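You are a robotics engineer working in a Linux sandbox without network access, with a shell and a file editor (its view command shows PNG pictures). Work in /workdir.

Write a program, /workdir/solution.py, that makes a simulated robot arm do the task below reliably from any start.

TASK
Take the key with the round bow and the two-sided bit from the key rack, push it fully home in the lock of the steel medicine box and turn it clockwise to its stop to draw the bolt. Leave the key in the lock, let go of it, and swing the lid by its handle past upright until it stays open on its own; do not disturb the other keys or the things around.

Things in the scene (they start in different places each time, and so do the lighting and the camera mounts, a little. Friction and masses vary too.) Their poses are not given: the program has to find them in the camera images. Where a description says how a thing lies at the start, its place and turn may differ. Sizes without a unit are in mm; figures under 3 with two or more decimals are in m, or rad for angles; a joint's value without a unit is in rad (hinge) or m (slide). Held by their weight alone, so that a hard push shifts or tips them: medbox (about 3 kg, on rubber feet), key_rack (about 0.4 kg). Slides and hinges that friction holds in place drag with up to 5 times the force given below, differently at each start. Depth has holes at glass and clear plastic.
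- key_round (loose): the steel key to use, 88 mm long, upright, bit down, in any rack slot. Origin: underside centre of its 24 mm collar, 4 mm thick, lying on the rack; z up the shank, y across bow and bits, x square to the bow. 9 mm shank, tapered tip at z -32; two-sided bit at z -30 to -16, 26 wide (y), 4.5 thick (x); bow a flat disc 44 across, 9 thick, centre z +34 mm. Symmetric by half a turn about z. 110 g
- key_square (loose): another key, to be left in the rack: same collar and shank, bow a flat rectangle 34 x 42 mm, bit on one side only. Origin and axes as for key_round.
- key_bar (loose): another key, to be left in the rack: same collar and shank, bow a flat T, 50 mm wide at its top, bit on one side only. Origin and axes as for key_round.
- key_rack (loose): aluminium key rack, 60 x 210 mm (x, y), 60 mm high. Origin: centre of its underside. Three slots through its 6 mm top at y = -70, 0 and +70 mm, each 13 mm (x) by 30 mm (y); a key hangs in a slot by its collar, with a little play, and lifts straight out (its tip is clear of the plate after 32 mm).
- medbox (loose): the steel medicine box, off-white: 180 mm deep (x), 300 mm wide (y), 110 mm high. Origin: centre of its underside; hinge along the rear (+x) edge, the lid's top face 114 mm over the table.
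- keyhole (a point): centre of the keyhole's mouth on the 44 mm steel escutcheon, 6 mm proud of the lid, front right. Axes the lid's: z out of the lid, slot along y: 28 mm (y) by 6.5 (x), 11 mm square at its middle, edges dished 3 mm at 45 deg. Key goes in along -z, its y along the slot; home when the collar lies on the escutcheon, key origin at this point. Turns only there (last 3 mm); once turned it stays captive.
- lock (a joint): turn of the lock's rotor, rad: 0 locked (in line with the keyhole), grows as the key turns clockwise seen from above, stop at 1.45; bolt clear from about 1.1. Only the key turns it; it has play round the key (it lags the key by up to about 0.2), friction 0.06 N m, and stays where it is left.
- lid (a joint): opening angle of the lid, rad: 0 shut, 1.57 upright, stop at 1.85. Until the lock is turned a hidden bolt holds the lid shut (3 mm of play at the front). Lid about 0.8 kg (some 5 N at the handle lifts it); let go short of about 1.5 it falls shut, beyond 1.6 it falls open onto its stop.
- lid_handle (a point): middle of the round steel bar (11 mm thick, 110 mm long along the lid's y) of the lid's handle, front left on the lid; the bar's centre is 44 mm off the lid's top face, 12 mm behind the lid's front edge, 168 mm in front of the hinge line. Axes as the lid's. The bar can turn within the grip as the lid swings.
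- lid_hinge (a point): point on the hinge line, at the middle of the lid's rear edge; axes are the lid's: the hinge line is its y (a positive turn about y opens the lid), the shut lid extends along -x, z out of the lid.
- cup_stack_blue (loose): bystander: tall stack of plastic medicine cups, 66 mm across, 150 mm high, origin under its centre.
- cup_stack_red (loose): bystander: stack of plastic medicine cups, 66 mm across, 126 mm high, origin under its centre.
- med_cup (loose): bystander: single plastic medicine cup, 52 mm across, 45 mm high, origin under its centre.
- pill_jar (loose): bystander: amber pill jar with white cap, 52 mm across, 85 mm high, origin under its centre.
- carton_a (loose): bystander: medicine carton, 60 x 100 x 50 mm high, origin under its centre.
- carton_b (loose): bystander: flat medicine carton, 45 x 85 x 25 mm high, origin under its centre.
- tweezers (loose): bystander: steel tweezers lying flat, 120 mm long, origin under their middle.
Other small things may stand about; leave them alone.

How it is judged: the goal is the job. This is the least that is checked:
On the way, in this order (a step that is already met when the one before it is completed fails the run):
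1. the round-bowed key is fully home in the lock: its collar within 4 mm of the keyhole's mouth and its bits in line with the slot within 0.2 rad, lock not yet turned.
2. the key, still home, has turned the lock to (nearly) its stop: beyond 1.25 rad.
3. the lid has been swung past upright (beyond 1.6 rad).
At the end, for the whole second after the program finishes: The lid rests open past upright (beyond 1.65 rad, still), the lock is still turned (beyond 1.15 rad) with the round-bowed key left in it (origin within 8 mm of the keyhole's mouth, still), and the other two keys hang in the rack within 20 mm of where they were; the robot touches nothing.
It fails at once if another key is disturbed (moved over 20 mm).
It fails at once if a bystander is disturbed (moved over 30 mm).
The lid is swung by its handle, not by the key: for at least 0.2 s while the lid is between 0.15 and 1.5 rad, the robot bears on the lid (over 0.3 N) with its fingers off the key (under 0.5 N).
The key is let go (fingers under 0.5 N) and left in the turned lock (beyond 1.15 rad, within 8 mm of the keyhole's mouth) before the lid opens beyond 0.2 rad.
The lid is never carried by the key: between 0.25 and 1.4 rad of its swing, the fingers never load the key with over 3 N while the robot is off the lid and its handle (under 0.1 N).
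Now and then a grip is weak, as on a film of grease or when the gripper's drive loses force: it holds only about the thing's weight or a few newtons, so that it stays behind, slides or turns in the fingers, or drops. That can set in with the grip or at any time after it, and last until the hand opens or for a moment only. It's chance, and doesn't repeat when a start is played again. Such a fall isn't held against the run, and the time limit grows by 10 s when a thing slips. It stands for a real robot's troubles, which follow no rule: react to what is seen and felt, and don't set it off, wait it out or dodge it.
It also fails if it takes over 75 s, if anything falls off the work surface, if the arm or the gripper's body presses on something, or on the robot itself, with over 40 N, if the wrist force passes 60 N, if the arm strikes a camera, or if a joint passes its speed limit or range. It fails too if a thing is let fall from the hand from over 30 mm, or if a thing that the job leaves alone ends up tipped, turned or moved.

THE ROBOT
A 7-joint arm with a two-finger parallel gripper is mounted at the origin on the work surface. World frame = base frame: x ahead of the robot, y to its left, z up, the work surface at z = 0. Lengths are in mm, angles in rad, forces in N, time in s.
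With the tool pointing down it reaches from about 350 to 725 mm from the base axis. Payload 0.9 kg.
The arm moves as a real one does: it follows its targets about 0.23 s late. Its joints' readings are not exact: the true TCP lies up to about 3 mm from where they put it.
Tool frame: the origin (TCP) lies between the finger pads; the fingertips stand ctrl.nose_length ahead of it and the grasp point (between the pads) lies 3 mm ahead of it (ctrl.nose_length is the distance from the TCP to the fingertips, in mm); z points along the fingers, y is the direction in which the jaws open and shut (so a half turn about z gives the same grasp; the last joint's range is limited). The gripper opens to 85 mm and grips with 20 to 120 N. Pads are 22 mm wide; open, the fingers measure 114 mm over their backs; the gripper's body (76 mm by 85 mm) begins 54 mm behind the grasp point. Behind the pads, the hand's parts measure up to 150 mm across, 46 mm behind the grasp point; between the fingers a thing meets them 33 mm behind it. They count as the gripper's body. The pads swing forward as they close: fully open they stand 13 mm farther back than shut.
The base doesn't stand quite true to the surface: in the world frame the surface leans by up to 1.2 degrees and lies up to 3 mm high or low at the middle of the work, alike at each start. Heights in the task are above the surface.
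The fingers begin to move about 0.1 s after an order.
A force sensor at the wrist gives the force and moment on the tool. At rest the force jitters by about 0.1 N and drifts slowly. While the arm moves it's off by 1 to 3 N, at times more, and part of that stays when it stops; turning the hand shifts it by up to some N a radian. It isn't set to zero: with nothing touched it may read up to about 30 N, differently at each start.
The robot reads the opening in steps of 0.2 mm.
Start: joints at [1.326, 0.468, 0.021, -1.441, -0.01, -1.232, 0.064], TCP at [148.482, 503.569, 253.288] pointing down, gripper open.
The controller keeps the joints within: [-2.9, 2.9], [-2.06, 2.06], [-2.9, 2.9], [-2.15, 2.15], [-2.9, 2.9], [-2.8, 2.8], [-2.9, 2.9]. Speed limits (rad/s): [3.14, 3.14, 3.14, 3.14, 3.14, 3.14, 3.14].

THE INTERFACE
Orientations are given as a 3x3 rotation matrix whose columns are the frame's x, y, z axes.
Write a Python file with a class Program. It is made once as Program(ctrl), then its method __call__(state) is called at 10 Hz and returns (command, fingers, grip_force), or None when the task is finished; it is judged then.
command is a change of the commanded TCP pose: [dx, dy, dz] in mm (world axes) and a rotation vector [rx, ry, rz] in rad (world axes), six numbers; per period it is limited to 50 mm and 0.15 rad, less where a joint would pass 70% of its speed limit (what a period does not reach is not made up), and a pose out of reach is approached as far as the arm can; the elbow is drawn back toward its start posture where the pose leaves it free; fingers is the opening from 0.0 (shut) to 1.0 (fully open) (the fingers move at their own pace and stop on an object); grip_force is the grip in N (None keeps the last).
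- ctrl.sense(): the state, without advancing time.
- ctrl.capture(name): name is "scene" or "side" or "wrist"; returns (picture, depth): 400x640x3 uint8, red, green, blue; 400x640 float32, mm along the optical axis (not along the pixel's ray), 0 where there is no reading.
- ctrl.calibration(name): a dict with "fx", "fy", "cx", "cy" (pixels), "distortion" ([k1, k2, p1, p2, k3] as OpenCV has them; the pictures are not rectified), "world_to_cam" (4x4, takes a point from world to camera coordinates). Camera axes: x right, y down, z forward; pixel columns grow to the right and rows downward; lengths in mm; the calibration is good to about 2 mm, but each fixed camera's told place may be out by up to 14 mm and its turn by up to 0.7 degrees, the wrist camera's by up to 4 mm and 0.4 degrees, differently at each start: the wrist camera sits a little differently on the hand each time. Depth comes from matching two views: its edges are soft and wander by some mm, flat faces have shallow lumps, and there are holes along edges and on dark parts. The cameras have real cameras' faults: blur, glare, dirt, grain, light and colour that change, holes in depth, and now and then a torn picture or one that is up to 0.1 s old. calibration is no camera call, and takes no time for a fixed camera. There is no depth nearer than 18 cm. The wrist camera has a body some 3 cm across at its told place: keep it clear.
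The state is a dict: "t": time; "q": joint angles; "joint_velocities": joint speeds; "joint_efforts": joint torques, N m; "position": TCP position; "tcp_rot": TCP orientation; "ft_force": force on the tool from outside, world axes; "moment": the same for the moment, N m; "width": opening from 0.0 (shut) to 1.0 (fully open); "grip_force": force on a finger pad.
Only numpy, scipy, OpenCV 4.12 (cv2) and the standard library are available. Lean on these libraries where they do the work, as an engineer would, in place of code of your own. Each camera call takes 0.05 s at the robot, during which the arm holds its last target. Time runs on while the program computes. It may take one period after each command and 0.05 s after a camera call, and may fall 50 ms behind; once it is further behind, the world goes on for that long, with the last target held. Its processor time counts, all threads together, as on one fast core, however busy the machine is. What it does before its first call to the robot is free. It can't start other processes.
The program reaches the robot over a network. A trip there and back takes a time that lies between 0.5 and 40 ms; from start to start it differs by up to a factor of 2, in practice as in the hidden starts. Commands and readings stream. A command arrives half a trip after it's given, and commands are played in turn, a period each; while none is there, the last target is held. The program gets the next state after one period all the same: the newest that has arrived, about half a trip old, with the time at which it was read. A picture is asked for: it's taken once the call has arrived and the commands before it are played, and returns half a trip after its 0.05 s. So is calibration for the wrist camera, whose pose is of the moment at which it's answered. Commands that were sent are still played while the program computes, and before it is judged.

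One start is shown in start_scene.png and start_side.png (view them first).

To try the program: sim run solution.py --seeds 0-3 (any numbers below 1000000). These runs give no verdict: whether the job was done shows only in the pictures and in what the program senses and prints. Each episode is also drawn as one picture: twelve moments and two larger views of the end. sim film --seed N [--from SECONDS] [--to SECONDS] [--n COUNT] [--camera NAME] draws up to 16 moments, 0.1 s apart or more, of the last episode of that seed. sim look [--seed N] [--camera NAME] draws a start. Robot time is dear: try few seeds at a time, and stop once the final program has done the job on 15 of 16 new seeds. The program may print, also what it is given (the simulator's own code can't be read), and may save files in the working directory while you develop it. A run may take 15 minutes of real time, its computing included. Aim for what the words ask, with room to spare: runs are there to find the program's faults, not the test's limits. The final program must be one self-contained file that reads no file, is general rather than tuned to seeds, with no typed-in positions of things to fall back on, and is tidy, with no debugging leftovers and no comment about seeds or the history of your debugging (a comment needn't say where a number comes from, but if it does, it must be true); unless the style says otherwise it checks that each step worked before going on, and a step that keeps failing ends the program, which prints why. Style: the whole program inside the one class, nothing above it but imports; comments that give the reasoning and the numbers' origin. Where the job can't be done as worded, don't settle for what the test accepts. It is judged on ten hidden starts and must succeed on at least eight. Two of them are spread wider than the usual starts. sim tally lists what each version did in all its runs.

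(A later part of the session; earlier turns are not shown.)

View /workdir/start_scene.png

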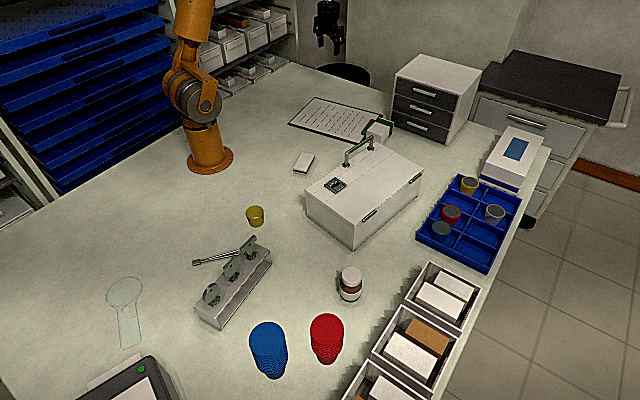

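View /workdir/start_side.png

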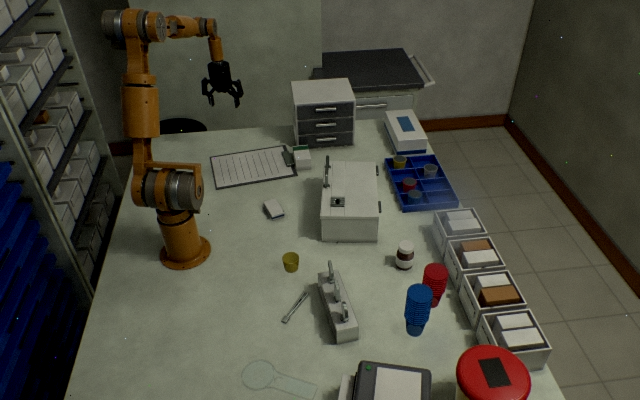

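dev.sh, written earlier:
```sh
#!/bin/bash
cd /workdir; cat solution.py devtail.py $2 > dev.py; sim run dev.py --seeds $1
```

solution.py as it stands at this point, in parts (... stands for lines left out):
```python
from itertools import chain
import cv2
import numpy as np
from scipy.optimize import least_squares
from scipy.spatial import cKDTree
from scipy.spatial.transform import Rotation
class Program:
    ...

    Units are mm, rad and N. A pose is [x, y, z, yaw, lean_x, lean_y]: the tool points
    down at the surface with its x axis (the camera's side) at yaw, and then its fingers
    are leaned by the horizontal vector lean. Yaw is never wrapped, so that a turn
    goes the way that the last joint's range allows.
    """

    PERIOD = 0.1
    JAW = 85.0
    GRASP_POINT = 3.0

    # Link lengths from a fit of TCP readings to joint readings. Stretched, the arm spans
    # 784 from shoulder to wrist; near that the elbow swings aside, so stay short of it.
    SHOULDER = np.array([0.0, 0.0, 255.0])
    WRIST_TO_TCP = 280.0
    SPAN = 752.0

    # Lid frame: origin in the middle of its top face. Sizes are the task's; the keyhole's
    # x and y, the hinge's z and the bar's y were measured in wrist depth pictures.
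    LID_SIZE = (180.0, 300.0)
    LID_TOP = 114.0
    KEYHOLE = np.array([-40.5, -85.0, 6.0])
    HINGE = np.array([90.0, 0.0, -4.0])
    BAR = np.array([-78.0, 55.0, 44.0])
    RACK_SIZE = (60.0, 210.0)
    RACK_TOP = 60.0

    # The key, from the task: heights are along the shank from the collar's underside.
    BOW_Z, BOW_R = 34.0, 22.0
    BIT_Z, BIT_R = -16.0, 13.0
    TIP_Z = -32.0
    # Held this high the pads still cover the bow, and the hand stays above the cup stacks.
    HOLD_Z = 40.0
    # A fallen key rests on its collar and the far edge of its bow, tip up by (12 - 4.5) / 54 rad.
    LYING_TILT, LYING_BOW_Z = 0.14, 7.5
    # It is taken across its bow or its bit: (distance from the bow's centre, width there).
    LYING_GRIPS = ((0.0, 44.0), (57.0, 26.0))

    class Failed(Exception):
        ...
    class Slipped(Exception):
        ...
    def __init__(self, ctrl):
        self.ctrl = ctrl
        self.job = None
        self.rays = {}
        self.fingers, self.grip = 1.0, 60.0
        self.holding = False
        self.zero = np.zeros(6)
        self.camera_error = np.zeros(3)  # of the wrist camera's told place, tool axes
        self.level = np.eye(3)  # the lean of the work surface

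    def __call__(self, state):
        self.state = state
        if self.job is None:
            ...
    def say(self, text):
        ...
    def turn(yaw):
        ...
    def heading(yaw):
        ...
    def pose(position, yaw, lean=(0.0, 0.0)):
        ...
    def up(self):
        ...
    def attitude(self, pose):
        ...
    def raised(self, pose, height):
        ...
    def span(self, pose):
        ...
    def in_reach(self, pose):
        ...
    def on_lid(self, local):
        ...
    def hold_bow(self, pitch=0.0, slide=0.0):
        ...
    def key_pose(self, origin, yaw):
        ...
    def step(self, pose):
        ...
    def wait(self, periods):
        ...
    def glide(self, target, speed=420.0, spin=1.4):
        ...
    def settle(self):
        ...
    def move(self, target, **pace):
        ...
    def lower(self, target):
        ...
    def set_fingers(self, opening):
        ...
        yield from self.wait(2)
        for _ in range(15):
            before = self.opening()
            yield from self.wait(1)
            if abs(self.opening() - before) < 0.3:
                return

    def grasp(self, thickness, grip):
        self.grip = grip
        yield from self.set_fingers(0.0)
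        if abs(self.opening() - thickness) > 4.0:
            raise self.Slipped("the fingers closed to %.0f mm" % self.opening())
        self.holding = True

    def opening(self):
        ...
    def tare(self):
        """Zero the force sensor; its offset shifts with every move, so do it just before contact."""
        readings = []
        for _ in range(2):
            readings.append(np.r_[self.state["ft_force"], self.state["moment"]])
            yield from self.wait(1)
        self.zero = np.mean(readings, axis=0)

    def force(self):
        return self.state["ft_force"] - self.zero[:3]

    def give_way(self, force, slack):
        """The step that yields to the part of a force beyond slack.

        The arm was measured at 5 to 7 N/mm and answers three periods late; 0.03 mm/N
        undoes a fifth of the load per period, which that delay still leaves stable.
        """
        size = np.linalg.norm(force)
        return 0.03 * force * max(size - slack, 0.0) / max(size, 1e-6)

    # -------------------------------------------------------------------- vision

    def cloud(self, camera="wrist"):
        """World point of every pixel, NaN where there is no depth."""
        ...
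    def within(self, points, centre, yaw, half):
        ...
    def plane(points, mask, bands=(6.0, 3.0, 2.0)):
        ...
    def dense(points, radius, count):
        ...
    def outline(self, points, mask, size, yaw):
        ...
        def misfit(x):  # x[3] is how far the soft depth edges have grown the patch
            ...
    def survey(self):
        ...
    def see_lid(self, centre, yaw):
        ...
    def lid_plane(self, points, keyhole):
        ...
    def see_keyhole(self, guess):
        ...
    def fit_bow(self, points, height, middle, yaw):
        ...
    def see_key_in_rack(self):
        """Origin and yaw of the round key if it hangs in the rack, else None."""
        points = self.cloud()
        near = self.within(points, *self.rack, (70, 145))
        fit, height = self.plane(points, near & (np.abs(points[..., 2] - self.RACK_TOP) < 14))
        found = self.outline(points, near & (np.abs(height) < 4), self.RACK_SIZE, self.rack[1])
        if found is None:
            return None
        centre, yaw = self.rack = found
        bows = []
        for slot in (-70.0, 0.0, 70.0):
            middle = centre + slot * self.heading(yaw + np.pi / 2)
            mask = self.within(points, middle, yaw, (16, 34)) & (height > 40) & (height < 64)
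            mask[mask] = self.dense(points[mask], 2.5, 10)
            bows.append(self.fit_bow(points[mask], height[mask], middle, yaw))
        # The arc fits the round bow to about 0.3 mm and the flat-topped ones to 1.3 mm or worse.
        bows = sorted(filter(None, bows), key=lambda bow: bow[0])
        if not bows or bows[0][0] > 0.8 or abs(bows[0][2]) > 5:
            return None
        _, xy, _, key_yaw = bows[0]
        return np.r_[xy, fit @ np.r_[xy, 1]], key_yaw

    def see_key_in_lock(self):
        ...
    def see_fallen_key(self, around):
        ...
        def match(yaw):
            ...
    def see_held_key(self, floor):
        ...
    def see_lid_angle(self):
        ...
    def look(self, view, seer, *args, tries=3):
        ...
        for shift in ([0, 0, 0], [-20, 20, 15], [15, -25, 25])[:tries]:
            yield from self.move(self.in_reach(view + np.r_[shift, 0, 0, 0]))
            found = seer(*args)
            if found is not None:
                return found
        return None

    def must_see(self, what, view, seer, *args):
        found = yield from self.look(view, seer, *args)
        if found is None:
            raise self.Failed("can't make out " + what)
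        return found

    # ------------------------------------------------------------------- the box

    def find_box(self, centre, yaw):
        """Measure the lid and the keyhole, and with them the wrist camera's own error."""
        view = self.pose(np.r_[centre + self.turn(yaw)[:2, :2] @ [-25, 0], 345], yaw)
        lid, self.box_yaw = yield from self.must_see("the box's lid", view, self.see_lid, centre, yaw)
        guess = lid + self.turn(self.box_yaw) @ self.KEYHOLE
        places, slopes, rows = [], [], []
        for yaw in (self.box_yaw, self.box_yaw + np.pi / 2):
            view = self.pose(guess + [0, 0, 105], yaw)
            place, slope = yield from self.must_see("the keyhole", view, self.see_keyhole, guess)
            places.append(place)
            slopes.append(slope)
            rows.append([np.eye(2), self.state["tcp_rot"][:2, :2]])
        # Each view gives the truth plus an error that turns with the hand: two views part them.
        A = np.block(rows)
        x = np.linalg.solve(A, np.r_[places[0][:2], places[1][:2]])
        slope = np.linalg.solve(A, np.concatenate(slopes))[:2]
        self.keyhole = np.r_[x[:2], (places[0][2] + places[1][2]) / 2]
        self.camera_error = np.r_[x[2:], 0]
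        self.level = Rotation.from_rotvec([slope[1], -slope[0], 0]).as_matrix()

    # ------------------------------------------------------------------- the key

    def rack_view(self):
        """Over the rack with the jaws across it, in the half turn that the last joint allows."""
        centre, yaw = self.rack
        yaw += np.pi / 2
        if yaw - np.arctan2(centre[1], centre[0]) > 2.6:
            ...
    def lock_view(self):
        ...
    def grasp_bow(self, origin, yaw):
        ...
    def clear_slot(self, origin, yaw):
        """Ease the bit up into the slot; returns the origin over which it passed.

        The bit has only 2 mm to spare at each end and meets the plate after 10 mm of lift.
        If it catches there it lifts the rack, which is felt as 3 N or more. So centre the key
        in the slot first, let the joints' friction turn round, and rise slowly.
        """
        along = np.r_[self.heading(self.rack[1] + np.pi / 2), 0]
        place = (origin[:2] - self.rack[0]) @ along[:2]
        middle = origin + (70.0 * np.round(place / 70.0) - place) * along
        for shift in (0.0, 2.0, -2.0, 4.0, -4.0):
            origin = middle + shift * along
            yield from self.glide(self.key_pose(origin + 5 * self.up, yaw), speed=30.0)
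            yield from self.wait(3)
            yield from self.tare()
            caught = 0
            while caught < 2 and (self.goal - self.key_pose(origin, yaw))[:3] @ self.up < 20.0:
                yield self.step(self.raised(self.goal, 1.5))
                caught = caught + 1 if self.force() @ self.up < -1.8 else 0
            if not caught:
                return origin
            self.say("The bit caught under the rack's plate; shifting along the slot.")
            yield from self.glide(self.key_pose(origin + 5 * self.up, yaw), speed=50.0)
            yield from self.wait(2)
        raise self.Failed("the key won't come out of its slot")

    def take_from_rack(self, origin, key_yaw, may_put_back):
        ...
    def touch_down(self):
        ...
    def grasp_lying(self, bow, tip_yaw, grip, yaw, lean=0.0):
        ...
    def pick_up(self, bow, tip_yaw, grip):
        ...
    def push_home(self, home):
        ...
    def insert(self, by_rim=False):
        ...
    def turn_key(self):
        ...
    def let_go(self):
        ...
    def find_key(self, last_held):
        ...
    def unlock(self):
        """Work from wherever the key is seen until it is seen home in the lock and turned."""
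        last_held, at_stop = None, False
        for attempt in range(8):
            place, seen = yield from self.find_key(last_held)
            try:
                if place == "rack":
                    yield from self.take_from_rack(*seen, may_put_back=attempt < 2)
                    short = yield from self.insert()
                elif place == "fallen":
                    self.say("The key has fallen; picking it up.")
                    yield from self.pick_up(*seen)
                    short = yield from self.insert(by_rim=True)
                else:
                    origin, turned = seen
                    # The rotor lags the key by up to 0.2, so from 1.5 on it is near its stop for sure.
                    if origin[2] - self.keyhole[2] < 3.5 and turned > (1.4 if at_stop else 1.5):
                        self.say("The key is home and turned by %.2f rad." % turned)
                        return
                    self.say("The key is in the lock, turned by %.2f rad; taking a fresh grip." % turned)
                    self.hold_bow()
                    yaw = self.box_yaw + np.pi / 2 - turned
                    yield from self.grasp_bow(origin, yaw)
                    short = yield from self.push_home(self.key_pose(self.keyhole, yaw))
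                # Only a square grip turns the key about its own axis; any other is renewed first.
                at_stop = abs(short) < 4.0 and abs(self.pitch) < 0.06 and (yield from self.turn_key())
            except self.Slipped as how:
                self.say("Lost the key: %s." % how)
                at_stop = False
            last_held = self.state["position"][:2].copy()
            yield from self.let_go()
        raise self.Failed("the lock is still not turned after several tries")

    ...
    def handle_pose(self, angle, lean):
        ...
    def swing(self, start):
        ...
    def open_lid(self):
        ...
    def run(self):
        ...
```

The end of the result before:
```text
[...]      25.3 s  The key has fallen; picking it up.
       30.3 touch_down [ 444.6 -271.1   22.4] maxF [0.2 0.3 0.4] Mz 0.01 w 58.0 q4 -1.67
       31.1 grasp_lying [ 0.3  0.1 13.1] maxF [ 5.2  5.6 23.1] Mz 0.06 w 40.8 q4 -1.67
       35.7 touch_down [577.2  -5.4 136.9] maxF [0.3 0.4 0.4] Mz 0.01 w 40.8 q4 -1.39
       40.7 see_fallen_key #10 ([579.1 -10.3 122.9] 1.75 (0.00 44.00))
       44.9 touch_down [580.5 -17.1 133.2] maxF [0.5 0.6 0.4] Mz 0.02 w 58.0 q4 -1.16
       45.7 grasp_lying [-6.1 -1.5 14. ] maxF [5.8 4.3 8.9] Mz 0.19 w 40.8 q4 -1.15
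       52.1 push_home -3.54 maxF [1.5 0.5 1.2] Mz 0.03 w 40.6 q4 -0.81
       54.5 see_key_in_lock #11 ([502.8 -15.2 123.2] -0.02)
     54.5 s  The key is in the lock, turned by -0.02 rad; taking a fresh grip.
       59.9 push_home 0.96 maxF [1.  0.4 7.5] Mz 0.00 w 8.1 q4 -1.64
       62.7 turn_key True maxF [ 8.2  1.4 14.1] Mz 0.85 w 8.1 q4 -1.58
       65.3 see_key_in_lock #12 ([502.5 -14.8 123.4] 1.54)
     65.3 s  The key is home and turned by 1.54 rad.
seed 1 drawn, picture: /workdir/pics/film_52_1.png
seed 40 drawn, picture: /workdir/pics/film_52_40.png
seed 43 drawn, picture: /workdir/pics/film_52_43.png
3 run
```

```bash
cd /workdir; python3 - <<'E'
s=open('solution.py').read()
def rep(a,b):
    global s
    assert s.count(a)==1,(s.count(a),a); s=s.replace(a,b)
rep("abs(self.opening() - thickness) > 4.0:","abs(self.opening() - thickness) > 5.0:  # gripping, it reads 1 to 3.5 mm small")
rep("to about 0.3 mm and the flat-topped ones to 1.3 mm or worse","to about 0.2 mm and the flat-topped ones to 1.2 mm or worse")
rep("felt as 3 N or more","felt as some 3 N")
rep("""        self.level = np.eye(3)  # the lean of the work surface
""","""        self.level = np.eye(3)  # the lean of the work surface
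        self.state = self.goal = self.sent = None
        self.rack = self.keyhole = self.box_yaw = None
        self.pitch = self.slide = self.held_origin = None
""")
a=s.index("        places, slopes, rows = [], [], []"); b=s.index("    # ------------------------------------------------------------------- the key")
s=s[:a]+'''        for _ in range(2):
            places, slopes, rows = [], [], []
            for yaw in (self.box_yaw, self.box_yaw + np.pi / 2):
                view = self.pose(guess + [0, 0, 105], yaw)
                place, slope = yield from self.must_see("the keyhole", view, self.see_keyhole, guess)
                places.append(place)
                slopes.append(slope)
                rows.append([np.eye(2), self.state["tcp_rot"][:2, :2]])
            # Each view gives the truth plus an error that turns with the hand: two views part them.
            A = np.block(rows)
            x = np.linalg.solve(A, np.r_[places[0][:2], places[1][:2]])
            if np.linalg.norm(x[2:]) < 9.0:  # the mount and the joints can't account for more
                break
        else:
            raise self.Failed("the two views of the keyhole disagree")
        slope = np.linalg.solve(A, np.concatenate(slopes))[:2]
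        self.keyhole = np.r_[x[:2], (places[0][2] + places[1][2]) / 2]
        self.camera_error = np.r_[x[2:], 0]
        self.level = Rotation.from_rotvec([slope[1], -slope[0], 0]).as_matrix()

'''+s[b:]
rep("""                    yield from self.take_from_rack(*seen, may_put_back=attempt < 2)
""","""                    yield from self.take_from_rack(*seen, may_put_back=attempt < 2)
""")
rep("""        if (self.goal""" if False else """    def grasp(self, thickness, grip):
""",'''    def grasp(self, thickness, grip):
        """Close on a thing, check its thickness, and from then on watch that it stays."""
''')
rep("""    def must_see(self, what, view, seer, *args):
""",'''    def must_see(self, what, view, seer, *args):
        """As look, but the job ends if nothing is found."""
''')
rep("""    SPAN = 752.0
""","""    SPAN = 752.0
""")
rep("""    PERIOD = 0.1
    JAW = 85.0
    GRASP_POINT = 3.0
""","""    # From the robot's description.
    PERIOD = 0.1
    JAW = 85.0
    GRASP_POINT = 3.0
""")
rep("# Held this high the pads still cover the bow, and the hand stays above the cup stacks.","# Held this high the pads still cover most of the bow, and the hand's widest part stays\n    # above the cup stacks.")
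open('solution.py','w').write(s)
E
cat solution.py; awk 'length>120' solution.py
cat > inj4.py <<'E'
_Dev=Program
class Program(_Dev):
    def rack_view(s):
        v=super().rack_view()
        if v[3]>0: v[3]-=np.pi
        return v
E
./dev.sh 25 inj4.py
```

```text
from itertools import chain

import cv2
import numpy as np
from scipy.optimize import least_squares
from scipy.spatial import cKDTree
from scipy.spatial.transform import Rotation


class Program:
    """Unlocks the medicine box with the round key and swings its lid open.

    The fixed cameras place the box and the rack roughly; the wrist camera's depth
    does all the fine measuring, so the lighting hardly matters. The job is a
    generator that yields one command per period.

    Units are mm, rad and N. A pose is [x, y, z, yaw, lean_x, lean_y]: the tool points
    down at the surface with its x axis (the camera's side) at yaw, and then its fingers
    are leaned by the horizontal vector lean. Yaw is never wrapped, so that a turn
    goes the way that the last joint's range allows.
    """

    # From the robot's description.
    PERIOD = 0.1
    JAW = 85.0
    GRASP_POINT = 3.0

    # Link lengths from a fit of TCP readings to joint readings. Stretched, the arm spans
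    # 784 from shoulder to wrist; near that the elbow swings aside, so stay short of it.
    SHOULDER = np.array([0.0, 0.0, 255.0])
    WRIST_TO_TCP = 280.0
    SPAN = 752.0

    # Lid frame: origin in the middle of its top face. Sizes are the task's; the keyhole's
    # x and y, the hinge's z and the bar's y were measured in wrist depth pictures.
    LID_SIZE = (180.0, 300.0)
    LID_TOP = 114.0
    KEYHOLE = np.array([-40.5, -85.0, 6.0])
    HINGE = np.array([90.0, 0.0, -4.0])
    BAR = np.array([-78.0, 55.0, 44.0])

    RACK_SIZE = (60.0, 210.0)
    RACK_TOP = 60.0

    # The key, from the task: heights are along the shank from the collar's underside.
    BOW_Z, BOW_R = 34.0, 22.0
    BIT_Z, BIT_R = -16.0, 13.0
    TIP_Z = -32.0
    # Held this high the pads still cover most of the bow, and the hand's widest part stays
    # above the cup stacks.
    HOLD_Z = 40.0
    # A fallen key rests on its collar and the far edge of its bow, tip up by (12 - 4.5) / 54 rad.
    LYING_TILT, LYING_BOW_Z = 0.14, 7.5
    # It is taken across its bow or its bit: (distance from the bow's centre, width there).
    LYING_GRIPS = ((0.0, 44.0), (57.0, 26.0))

    class Failed(Exception):
        """A step keeps failing; the message says why."""

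    class Slipped(Exception):
        """The thing is no longer held as it should be."""

    def __init__(self, ctrl):
        self.ctrl = ctrl
        self.job = None
        self.rays = {}
        self.fingers, self.grip = 1.0, 60.0
        self.holding = False
        self.zero = np.zeros(6)
        self.camera_error = np.zeros(3)  # of the wrist camera's told place, tool axes
        self.level = np.eye(3)  # the lean of the work surface
        self.state = self.goal = self.sent = None
        self.rack = self.keyhole = self.box_yaw = None
        self.pitch = self.slide = self.held_origin = None

    def __call__(self, state):
        self.state = state
        if self.job is None:
            R = state["tcp_rot"]
            self.goal = self.pose(state["position"], np.arctan2(R[1, 0], R[0, 0]))
            self.sent = state["position"].copy(), R.copy()
            self.job = self.run()
        try:
            return next(self.job, None)
        except self.Failed as why:
            self.say("Stopped: %s." % why)
            return None

    def say(self, text):
        print("%5.1f s  %s" % (self.state["t"], text))

    # ------------------------------------------------------------------ geometry

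    @staticmethod
    def turn(yaw):
        return Rotation.from_rotvec([0, 0, yaw]).as_matrix()

    @staticmethod
    def heading(yaw):
        return np.array([np.cos(yaw), np.sin(yaw)])

    @staticmethod
    def pose(position, yaw, lean=(0.0, 0.0)):
        return np.r_[position, yaw, lean]

    @property
    def up(self):
        return self.level[:, 2]

    def attitude(self, pose):
        lean = Rotation.from_rotvec([pose[5], -pose[4], 0]).as_matrix()
        return self.level @ lean @ self.turn(pose[3]) @ np.diag([1.0, -1.0, -1.0])

    def raised(self, pose, height):
        return np.r_[pose[:3] + height * self.up, pose[3:]]

    def span(self, pose):
        """Distance from the shoulder to the wrist."""
        wrist = pose[:3] - self.WRIST_TO_TCP * self.attitude(pose)[:, 2]
        return np.linalg.norm(wrist - self.SHOULDER)

    def in_reach(self, pose):
        """The pose, drawn toward the base if need be; for places that needn't be exact."""
        pose = pose.copy()
        for _ in range(40):
            if self.span(pose) > self.SPAN:
                pose[:2] *= 0.993
        return pose

    def on_lid(self, local):
        """World place of a point given in the frame of the shut lid."""
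        return self.keyhole + self.level @ self.turn(self.box_yaw) @ (local - self.KEYHOLE)

    def hold_bow(self, pitch=0.0, slide=0.0):
        """Note the key's pose in the tool frame: held by the bow's faces, turned about the
        jaws' axis by pitch, and slid out by slide."""
        self.pitch, self.slide = pitch, slide
        shank = np.array([np.sin(pitch), 0, np.cos(pitch)])
        self.held_origin = [0, 0, self.GRASP_POINT] + (self.HOLD_Z + slide) * shank

    def key_pose(self, origin, yaw):
        """The tool pose that puts the held key upright with its origin there."""
        pose = self.pose(origin, yaw, -self.pitch * self.heading(yaw))
        pose[:3] -= self.attitude(pose) @ self.held_origin
        return pose

    # -------------------------------------------------------------------- motion

    def step(self, pose):
        """The command that takes the commanded pose to this one."""
        # Bow and bar are 9 and 11 thick: pads closer than 5 have lost them.
        if self.holding and self.opening() < 5.0:
            self.holding = False
            raise self.Slipped("it left the fingers")
        position, R = pose[:3].copy(), self.attitude(pose)
        change = np.r_[position - self.sent[0], Rotation.from_matrix(R @ self.sent[1].T).as_rotvec()]
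        self.goal, self.sent = pose.copy(), (position, R)
        return change, self.fingers, self.grip

    def wait(self, periods):
        for _ in range(periods):
            yield self.step(self.goal)

    def glide(self, target, speed=420.0, spin=1.4):
        """Command a straight move with a trapezoid of speed, inside the limits per period."""
        start = self.goal.copy()
        way = target - start
        length, angle = np.linalg.norm(way[:3]), np.linalg.norm(way[3:])
        cruise = max(int(np.ceil(max(length / speed, angle / spin) / self.PERIOD)), 1)
        ramp = int(np.clip(length / 30 + 2 * angle, 2, 5))
        pace = np.convolve(np.ones(cruise), np.ones(ramp))
        for share in np.cumsum(pace) / pace.sum():
            yield self.step(start + share * way)

    def settle(self):
        """Wait out the arm's lag, so that a slightly old picture is still a true one."""
        yield from self.wait(3)
        for _ in range(12):
            if np.abs(self.state["joint_velocities"]).max() < 0.012:
                return
            yield from self.wait(1)

    def move(self, target, **pace):
        """Go to a pose through free space and check that the arm got there."""
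        for _ in range(3):
            yield from self.glide(target, **pace)
            yield from self.settle()
            position, R = self.state["position"], self.state["tcp_rot"]
            twist = Rotation.from_matrix(R @ self.sent[1].T).magnitude()
            if np.linalg.norm(position - target[:3]) < 3.5 and twist < 0.02:
                return
            # The controller drops what a period can't reach: start again from where the arm is.
            self.sent = position.copy(), R.copy()
            pointing = self.level.T @ R[:, 2]
            lean = pointing[:2] / np.sinc(np.arccos(min(-pointing[2], 1.0)) / np.pi)
            x_axis = self.attitude(self.pose(position, target[3], lean)).T @ R[:, 0]
            self.goal = self.pose(position, target[3] - np.arctan2(x_axis[1], x_axis[0]), lean)
        raise self.Failed("the arm can't reach %s" % np.round(target[:3]))

    def lower(self, target):
        """Bring the open fingers around a thing, slowly while their tips pass its top."""
        above = self.goal.copy()
        passed = above + (target - above) * 14.0 / np.linalg.norm(target[:3] - above[:3])
        yield from self.tare()
        for command in chain(self.glide(passed, speed=28.0), self.glide(target, speed=70.0), self.wait(3)):
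            yield command
            if np.linalg.norm(self.force()) > 8.0:
                yield from self.glide(above)
                raise self.Slipped("the fingers landed on it")

    def set_fingers(self, opening):
        """Order an opening in mm and wait until the fingers stand still."""
        self.holding = False
        self.fingers = opening / self.JAW
        yield from self.wait(2)
        for _ in range(15):
            before = self.opening()
            yield from self.wait(1)
            if abs(self.opening() - before) < 0.3:
                return

    def grasp(self, thickness, grip):
        """Close on a thing, check its thickness, and from then on watch that it stays."""
        self.grip = grip
        yield from self.set_fingers(0.0)
        if abs(self.opening() - thickness) > 5.0:  # gripping, it reads 1 to 3.5 mm small
            raise self.Slipped("the fingers closed to %.0f mm" % self.opening())
        self.holding = True

    def opening(self):
        return self.state["width"] * self.JAW

    def tare(self):
        """Zero the force sensor; its offset shifts with every move, so do it just before contact."""
        readings = []
        for _ in range(2):
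            readings.append(np.r_[self.state["ft_force"], self.state["moment"]])
            yield from self.wait(1)
        self.zero = np.mean(readings, axis=0)

    def force(self):
        return self.state["ft_force"] - self.zero[:3]

    def give_way(self, force, slack):
        """The step that yields to the part of a force beyond slack.

        The arm was measured at 5 to 7 N/mm and answers three periods late; 0.03 mm/N
        undoes a fifth of the load per period, which that delay still leaves stable.
        """
        size = np.linalg.norm(force)
        return 0.03 * force * max(size - slack, 0.0) / max(size, 1e-6)

    # -------------------------------------------------------------------- vision

    def cloud(self, camera="wrist"):
        """World point of every pixel, NaN where there is no depth."""
        _, depth = self.ctrl.capture(camera)
        cal = self.ctrl.calibration(camera)
        if camera not in self.rays:
            K = np.array([[cal["fx"], 0, cal["cx"]], [0, cal["fy"], cal["cy"]], [0, 0, 1]])
            pixels = np.dstack(np.meshgrid(np.arange(640.0), np.arange(400.0)))
            flat = cv2.undistortPoints(pixels.reshape(-1, 1, 2), K, np.asarray(cal["distortion"]))
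            self.rays[camera] = np.float32(np.dstack([flat.reshape(400, 640, 2), np.ones((400, 640))]))
        to_world = np.linalg.inv(cal["world_to_cam"])
        if camera == "wrist":
            to_world[:3, 3] -= self.state["tcp_rot"] @ self.camera_error
        points = cv2.transform(self.rays[camera] * depth[..., None], to_world[:3])
        points[depth <= 0] = np.nan
        return points

    def within(self, points, centre, yaw, half):
        """Which points lie over a rectangle with these half sizes."""
        local = (points[..., :2] - np.float32(centre[:2])) @ np.float32(self.turn(yaw)[:2, :2])
        return (np.abs(local[..., 0]) < half[0]) & (np.abs(local[..., 1]) < half[1])

    @staticmethod
    def plane(points, mask, bands=(6.0, 3.0, 2.0)):
        """Fit z = a x + b y + c to the masked points, shedding outliers band by band.

        Returns (a, b, c) and every point's height over it; NaN if there is no such face.
        """
        sample = points[::3, ::3][mask[::3, ::3]].astype(float)
        fit = np.full(3, np.nan)
        if len(sample) > 100:
            A = np.c_[sample[:, :2], np.ones(len(sample))]
            keep = np.abs(sample[:, 2] - np.median(sample[:, 2])) < 2 * bands[0]
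            for band in bands:
                fit = np.linalg.lstsq(A[keep], sample[keep, 2], rcond=None)[0]
                keep = np.abs(sample[:, 2] - A @ fit) < band
        return fit, points[..., 2] - (points[..., 0] * fit[0] + points[..., 1] * fit[1] + fit[2])

    @staticmethod
    def dense(points, radius, count):
        """Which points lie on a real face; those that soft depth edges leave in mid-air are sparse."""
        if len(points) == 0:
            return np.zeros(0, bool)
        return cKDTree(points).query_ball_point(points, radius, return_length=True) >= count

    def outline(self, points, mask, size, yaw):
        """Centre and yaw of a rectangle of this size fitted to the mask's largest patch, or None."""
        mask = cv2.morphologyEx(np.uint8(mask), cv2.MORPH_OPEN, np.ones((3, 3)))
        contours = cv2.findContours(mask, cv2.RETR_EXTERNAL, cv2.CHAIN_APPROX_NONE)[0]
        if not contours:
            return None
        rim = max(contours, key=cv2.contourArea)[:, 0]
        rim = rim[((rim > 2) & (rim < [637, 397])).all(axis=1)]  # the picture's border is no edge
        rim = points[rim[:, 1], rim[:, 0], :2].astype(float)
        if len(rim) < 60:
            return None

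        def misfit(x):  # x[3] is how far the soft depth edges have grown the patch
            local = (rim - x[:2]) @ self.turn(x[2])[:2, :2]
            return (np.abs(local) - np.array(size) / 2).max(axis=1) - x[3]

        axes = self.turn(yaw)[:2, :2]
        x = np.r_[axes @ ((rim @ axes).min(0) + (rim @ axes).max(0)) / 2, yaw, 0.0]
        for scale in (6.0, 2.0, 0.8):
            x = least_squares(misfit, x, loss="cauchy", f_scale=scale, x_scale=[1, 1, 0.01, 1], max_nfev=25).x
        # The handle, the hinges and the keys spoil part of a true outline, but not most of it.
        if np.mean(np.abs(misfit(x)) < 2.0) < 0.45 or abs(x[3]) > 4.0:
            return None
        return x[:2], x[2]

    def survey(self):
        """Rough (centre, yaw) of the box and of the rack, from the fixed cameras.

        In a height map of the area within reach, a cell at the thing's height votes for it
        and any other against; hidden cells and the cup stacks (no depth) abstain.
        """
        cell, corner, shape = 5.0, np.array([200.0, -620.0]), (120, 224)
        maps = []
        for camera in ("scene", "side"):
            points = self.cloud(camera)
            index = (points[..., :2] - corner) / cell
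            inside = (index >= 0).all(-1) & (index < shape).all(-1)
            _, height = self.plane(points, inside & (np.abs(points[..., 2]) < 35), (15.0, 8.0, 5.0))
            tops = np.full(shape, -np.inf)
            np.fmax.at(tops, tuple(index[inside].astype(int).T), height[inside])
            maps.append(tops)
        x, y = np.mgrid[-42:43, -42:43] * cell
        found = []
        for size, low, high in ((self.LID_SIZE, 100, 130), (self.RACK_SIZE, 45, 125)):
< truncated lines 343-662 >
....state["position"]) @ self.state["tcp_rot"]

    def pick_up(self, bow, tip_yaw, grip):
        """Get a fallen key into a grip from which it can be stood in the keyhole.

        The hand must lean well over for that, and it has room to do so on the lid. So a key
        that lies anywhere else is first laid on the free part of the lid, tip to the left.
        """
        spot, spot_yaw = self.on_lid(np.array([35.0, -90.0, self.LYING_BOW_Z])), self.box_yaw + np.pi / 2
        if np.linalg.norm(bow - spot) > 20 or np.cos(tip_yaw - spot_yaw) < 0.95:
            # Of the two half turns, take the one nearer to the hand's usual yaw.
            least = np.arctan2(bow[1], bow[0]) - 0.9
            yaw = least + (tip_yaw - least) % np.pi
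            flipped = np.cos(tip_yaw - yaw) < 0
            held = yield from self.grasp_lying(bow, tip_yaw, grip, yaw)
            yield from self.glide(self.pose(np.r_[self.goal[:2], spot[2] + 95], yaw), speed=250.0)
            pose = self.pose(spot, spot_yaw - np.pi * flipped)
            pose[:3] -= self.attitude(pose) @ held
            yield from self.glide(self.raised(pose, 80.0))
            yield from self.glide(self.raised(pose, 8.0), speed=200.0)
            yield from self.wait(4)
            yield from self.tare()
            yield from self.touch_down()
            yield from self.set_fingers(grip[1] + 12.0)
            yield from self.glide(self.raised(pose, 70.0), speed=250.0)
            self.fingers = 1.0
            view = self.pose(spot + 110 * self.up, spot_yaw)
            bow, tip_yaw, _ = yield from self.must_see("the key on the lid", view, self.see_fallen_key, spot[:2])
        lean = 0.9  # about the most that keeps the gripper's body clear of the lid
        yaw = spot_yaw + (tip_yaw - spot_yaw + np.pi) % (2 * np.pi) - np.pi
        held = yield from self.grasp_lying(bow, tip_yaw, self.LYING_GRIPS[0], yaw, lean)
        self.pitch = np.pi / 2 + self.LYING_TILT - lean
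        self.held_origin = held + self.BOW_Z * np.array([np.sin(self.pitch), 0, np.cos(self.pitch)])
        yield from self.glide(self.raised(self.goal, 110.0), speed=200.0)

    def push_home(self, home):
        """Push the held key down toward the pose home, yielding sideways so that the dish guides it.

        Returns how far short of home the hand came to rest.
        """
        stalled = 0
        for _ in range(110):
            force, goal = self.force(), self.goal.copy()
            push = force @ self.up
            short = (self.state["position"] - home[:3]) @ self.up
            ahead = (goal[:3] - home[:3]) @ self.up
            stalled = stalled + 1 if push > 6.0 or ahead < -5.0 else 0
            if stalled > (1 if short < 3.0 else 10):
                break
            goal[:3] += self.give_way(force - push * self.up, 1.0)
            if push > 14.0:
                goal[:3] += 0.5 * self.up
            elif not stalled:
                # The arm runs on for three periods, so go slowly where contact is due:
                # as the tip and the bit enter, and as the collar lands.
                free = ahead > 3 - self.TIP_Z or 3.5 < ahead < -self.TIP_Z - 9
                goal[:3] -= (1.8 if free and push < 2.5 else 0.8) * self.up
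            yield self.step(goal)
        return short

    def insert(self, by_rim=False):
        """Carry the held key to the keyhole and push it in; if it lands beside, try next to there.

        Returns how far short of home it stopped.
        """
        yaw = self.box_yaw + (0.0 if by_rim else np.pi / 2)
        # A key that has swung away from the camera hides its bit behind its bow. Then these
        # pitches are tried in turn; a step of 0.12 moves the tip by what the dish can catch.
        hidden = iter((self.pitch if self.pitch < -0.05 else -0.14, -0.26, 0.0, -0.38, -0.14))
        for aside in ([0, 0], [3, 0], [-3, 0], [0, 3.5], [0, -3.5]):
            mouth = self.on_lid(self.KEYHOLE + np.r_[aside, 0])
            if by_rim:  # then the key is too near the camera to have depth
                yield from self.glide(self.in_reach(self.key_pose(mouth + 55 * self.up, yaw)), speed=250.0, spin=1.0)
            else:  # look at the hold from high enough that a key which has slid touches nothing
                yield from self.move(self.key_pose(mouth + 62 * self.up, yaw), speed=350.0)
                hold = self.see_held_key(mouth[2]) or self.see_held_key(mouth[2])
                if hold is None:
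                    mouth, hold = self.keyhole, (next(hidden), self.slide)
                pitch, slide = hold
                if abs(pitch - self.pitch) > 0.06 or abs(slide - self.slide) > 3.5:
                    self.say("The key has shifted in the fingers; allowing for it.")
                    self.hold_bow(pitch, slide)
            yield from self.glide(self.key_pose(mouth + 38 * self.up, yaw), speed=120.0)
            yield from self.wait(3)
            yield from self.tare()
            # By the rim it goes only half way: the rest of the hand would come too near the lid.
            stop = 14.0 * by_rim
            short = stop + (yield from self.push_home(self.key_pose(mouth + stop * self.up, yaw)))
            if short < 20.0:  # the bit is well inside, so the key would stand by itself
                return short
            self.say("The key landed beside the slot; trying again.")
            yield from self.glide(self.raised(self.goal, 15.0), speed=100.0)
        raise self.Failed("the key won't enter the keyhole")

    def turn_key(self):
        """Turn clockwise until the stop is felt; True if it was."""
        goal = self.goal.copy()
        goal[2] = self.state["position"][2] - 0.5
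        drag = 0.3  # N m, the lock's friction at its worst
        for count in range(60):
            # The stop comes at 1.45 plus up to 0.2 of play. Friction and the sensor's drift
            # are read just before that, and the stop is the rise over them.
            turned = self.box_yaw + np.pi / 2 - goal[3]
            torque = self.state["moment"][2] - self.zero[5]
            if turned < 1.45 and count > 3:
                drag = torque
            at_stop = turned >= 1.45 and torque > drag + 0.35
            if at_stop or torque > 1.3 or turned > 1.9:
                break
            goal[3] -= 0.1 if turned < 1.38 else 0.025
            goal[:3] += self.give_way(self.force() - 6.0 * self.up, 2.0)  # 6 N keep the collar down
            yield self.step(goal)
        yield from self.wait(2)
        return at_stop

    def let_go(self):
        """Open the fingers and draw them straight back from the key."""
        yield from self.set_fingers(max(self.opening() + 18.0, 30.0))
        back = self.goal.copy()
        back[:3] -= 42 * self.attitude(back)[:, 2]
        yield from self.glide(self.in_reach(back), speed=160.0)

    def find_key(self, last_held):
        """Where the round key is, and what was seen of it; looks first near where it was last held."""
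        if last_held is None:
            return "rack", (yield from self.must_see("the round key", self.rack_view(), self.see_key_in_rack))
        if self.goal[2] < 195:  # the hand may be down among the things
            yield from self.glide(self.in_reach(self.raised(self.goal, 200 - self.goal[2])))
        looks = []
        if np.linalg.norm(last_held - self.keyhole[:2]) < 40:
            looks.append(("lock", self.lock_view(), self.see_key_in_lock, 2))
        elif np.linalg.norm(last_held - self.rack[0]) < 110:
            looks.append(("rack", self.rack_view(), self.see_key_in_rack, 2))
        # The second view is from farther off the box, whose wall may hide a key at its foot.
        yaw = np.arctan2(last_held[1], last_held[0]) + np.pi / 2
        for back in (40, 170):
            view = self.pose(np.r_[last_held - back * self.heading(yaw), 300], yaw)
            looks.append(("fallen", view, lambda: self.see_fallen_key(last_held), 1))
        for place, view, seer, tries in looks + looks[:1]:
            if place == "fallen":
                self.fingers = 1.0  # out of the camera's way
            seen = yield from self.look(view, seer, tries=tries)
            if seen is not None:
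                return place, seen
        raise self.Failed("the key is lost, or lies where it can't be picked up")

    def unlock(self):
        """Work from wherever the key is seen until it is seen home in the lock and turned."""
        last_held, at_stop = None, False
        for attempt in range(8):
            place, seen = yield from self.find_key(last_held)
            try:
                if place == "rack":
                    yield from self.take_from_rack(*seen, may_put_back=attempt < 2)
                    short = yield from self.insert()
                elif place == "fallen":
                    self.say("The key has fallen; picking it up.")
                    yield from self.pick_up(*seen)
                    short = yield from self.insert(by_rim=True)
                else:
                    origin, turned = seen
                    # The rotor lags the key by up to 0.2, so from 1.5 on it is near its stop for sure.
                    if origin[2] - self.keyhole[2] < 3.5 and turned > (1.4 if at_stop else 1.5):
                        self.say("The key is home and turned by %.2f rad." % turned)
                        return
                    self.say("The key is in the lock, turned by %.2f rad; taking a fresh grip." % turned)
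                    self.hold_bow()
                    yaw = self.box_yaw + np.pi / 2 - turned
                    yield from self.grasp_bow(origin, yaw)
                    short = yield from self.push_home(self.key_pose(self.keyhole, yaw))
                # Only a square grip turns the key about its own axis; any other is renewed first.
                at_stop = abs(short) < 4.0 and abs(self.pitch) < 0.06 and (yield from self.turn_key())
            except self.Slipped as how:
                self.say("Lost the key: %s." % how)
                at_stop = False
            last_held = self.state["position"][:2].copy()
            yield from self.let_go()
        raise self.Failed("the lock is still not turned after several tries")

    # ------------------------------------------------------------------- the lid

    def handle_pose(self, angle, lean):
        """The pose that holds the bar at this opening of the lid, fingers leaned toward the rear."""
        arm = Rotation.from_rotvec([0, angle, 0]).apply(self.BAR - self.HINGE)
        pose = self.pose(self.on_lid(self.HINGE + arm), self.box_yaw + np.pi / 2, lean * self.heading(self.box_yaw))
        # Hold the bar 12 mm from the fingertips: the knuckles then clear the upright lid's edge.
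        pose[:3] -= (self.ctrl.nose_length - 12.0) * self.attitude(pose)[:, 2]
        return pose

    def swing(self, start):
        """Grasp the bar with the lid at this angle and carry it past upright."""
        # The hand stays as near upright as the reach allows and the bar turns between the pads.
        # The more it leans, the sooner a knuckle nears the lid's edge, so the sooner it lets go.
        for lean in np.arange(0.0, 0.5, 0.02):
            end = np.clip(2.0 - lean, 1.67, 1.78)
            if self.span(self.handle_pose(end, lean)) < self.SPAN + max(lean - 0.3, 0.0) * 100:
                break
        self.fingers = 30.0 / self.JAW
        grip = self.handle_pose(start, lean * start / end)
        above = grip.copy()
        above[:3] -= 25 * self.attitude(grip)[:, 2]
        yield from self.glide(self.raised(above, 25.0))
        yield from self.move(above, speed=120.0)
        yield from self.lower(grip)
        yield from self.grasp(11.0, 30.0)

        # Follow the arc, starting and ending gently, and yield along the radius and the
        # hinge, where errors in the arc would only strain the box.
        pace = np.r_[[0.2] * 3, 0.4, 0.6, 0.8, np.ones(max(int((end - start) / 0.055) - 3, 0)), 0.7, 0.4, 0.2]
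        axis = self.level @ self.turn(self.box_yaw)[:, 1]
        given = np.zeros(3)
        for angle in start + (end - start) * np.cumsum(pace) / pace.sum():
            force = self.force()
            if np.linalg.norm(force) > 28.0:
                self.say("The lid resists at %.2f rad." % angle)
                return
            along = np.cross(axis, self.state["position"] - self.on_lid(self.HINGE))
            along /= np.linalg.norm(along)
            given += self.give_way(force - (force @ along) * along, 4.0)
            yield self.step(self.handle_pose(angle, lean * angle / end) + np.r_[given, 0, 0, 0])
        yield from self.wait(4)

    def open_lid(self):
        """Swing the lid until it is seen to rest open with the hand away."""
        angle = 0.0
        for _ in range(4):
            try:
                yield from self.swing(angle)
            except self.Slipped as how:
                self.say("Lost the handle: %s." % how)
            # Open just a little, as the lid's edge may be close behind a finger, and draw
            # straight back until the fingertips are above that edge.
            yield from self.set_fingers(19.0)
            back = self.goal.copy()
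            back[:3] -= 50 * self.attitude(back)[:, 2]
            yield from self.glide(self.in_reach(back), speed=90.0)
            view = self.pose(self.on_lid(np.array([0.0, 40.0, 240.0])), self.box_yaw + np.pi / 2)
            angle = yield from self.must_see("the lid", view, self.see_lid_angle)
            if angle > 1.7:
                self.say("The lid rests open at %.2f rad." % angle)
                return
            self.say("The lid stands at %.2f rad; trying again." % angle)
            angle = angle if angle > 0.2 else 0.0
        raise self.Failed("the lid won't stay open")

    def run(self):
        box, self.rack = self.survey()
        yield from self.find_box(*box)
        yield from self.unlock()
        yield from self.open_lid()
seed 25: ran (48.1 s, 0.14 s of it while the program computed)
  peaks (forces smoothed over 0.04 s; joint_speed as a share of its limit): {'wrist_N': 13.66, 'joint_speed': 0.37}
  printed:
       3.5 see_lid #2 ([557.8 206.6 115.7] 0.16)
       13.1 see_key_in_rack #5 ([ 551.  -341.7   63.6] 0.35)
       19.1 clear_slot [ 551.8 -344.3   63.6] maxF [ 1.4  1.9 10.9] Mz 0.02 w 8.1 q4 -1.13
       20.0 see_held_key #6 (0.02 1.32)
       24.8 see_held_key #7 (0.01 1.31)
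       29.4 push_home 0.32 maxF [1.1 0.6 7. ] Mz 0.01 w 8.1 q4 -1.50
       32.1 turn_key True maxF [ 2.5  1.4 14.9] Mz 0.89 w 8.1 q4 -1.44
       34.7 see_key_in_lock #8 ([533.8 112.2 122.5] 1.53)
     34.7 s  The key is home and turned by 1.53 rad.
       44.1 swing None maxF [ 8.6  7.1 12. ] Mz 0.07 w 9.3 q4 -0.68
       46.6 see_lid_angle #9 1.85
     46.6 s  The lid rests open at 1.85 rad.
    log /workdir/data/r_217955.8 cam [-0.4 -3.6  0. ]
seed 25 drawn, picture: /workdir/pics/film_53_25.png
1 run
```

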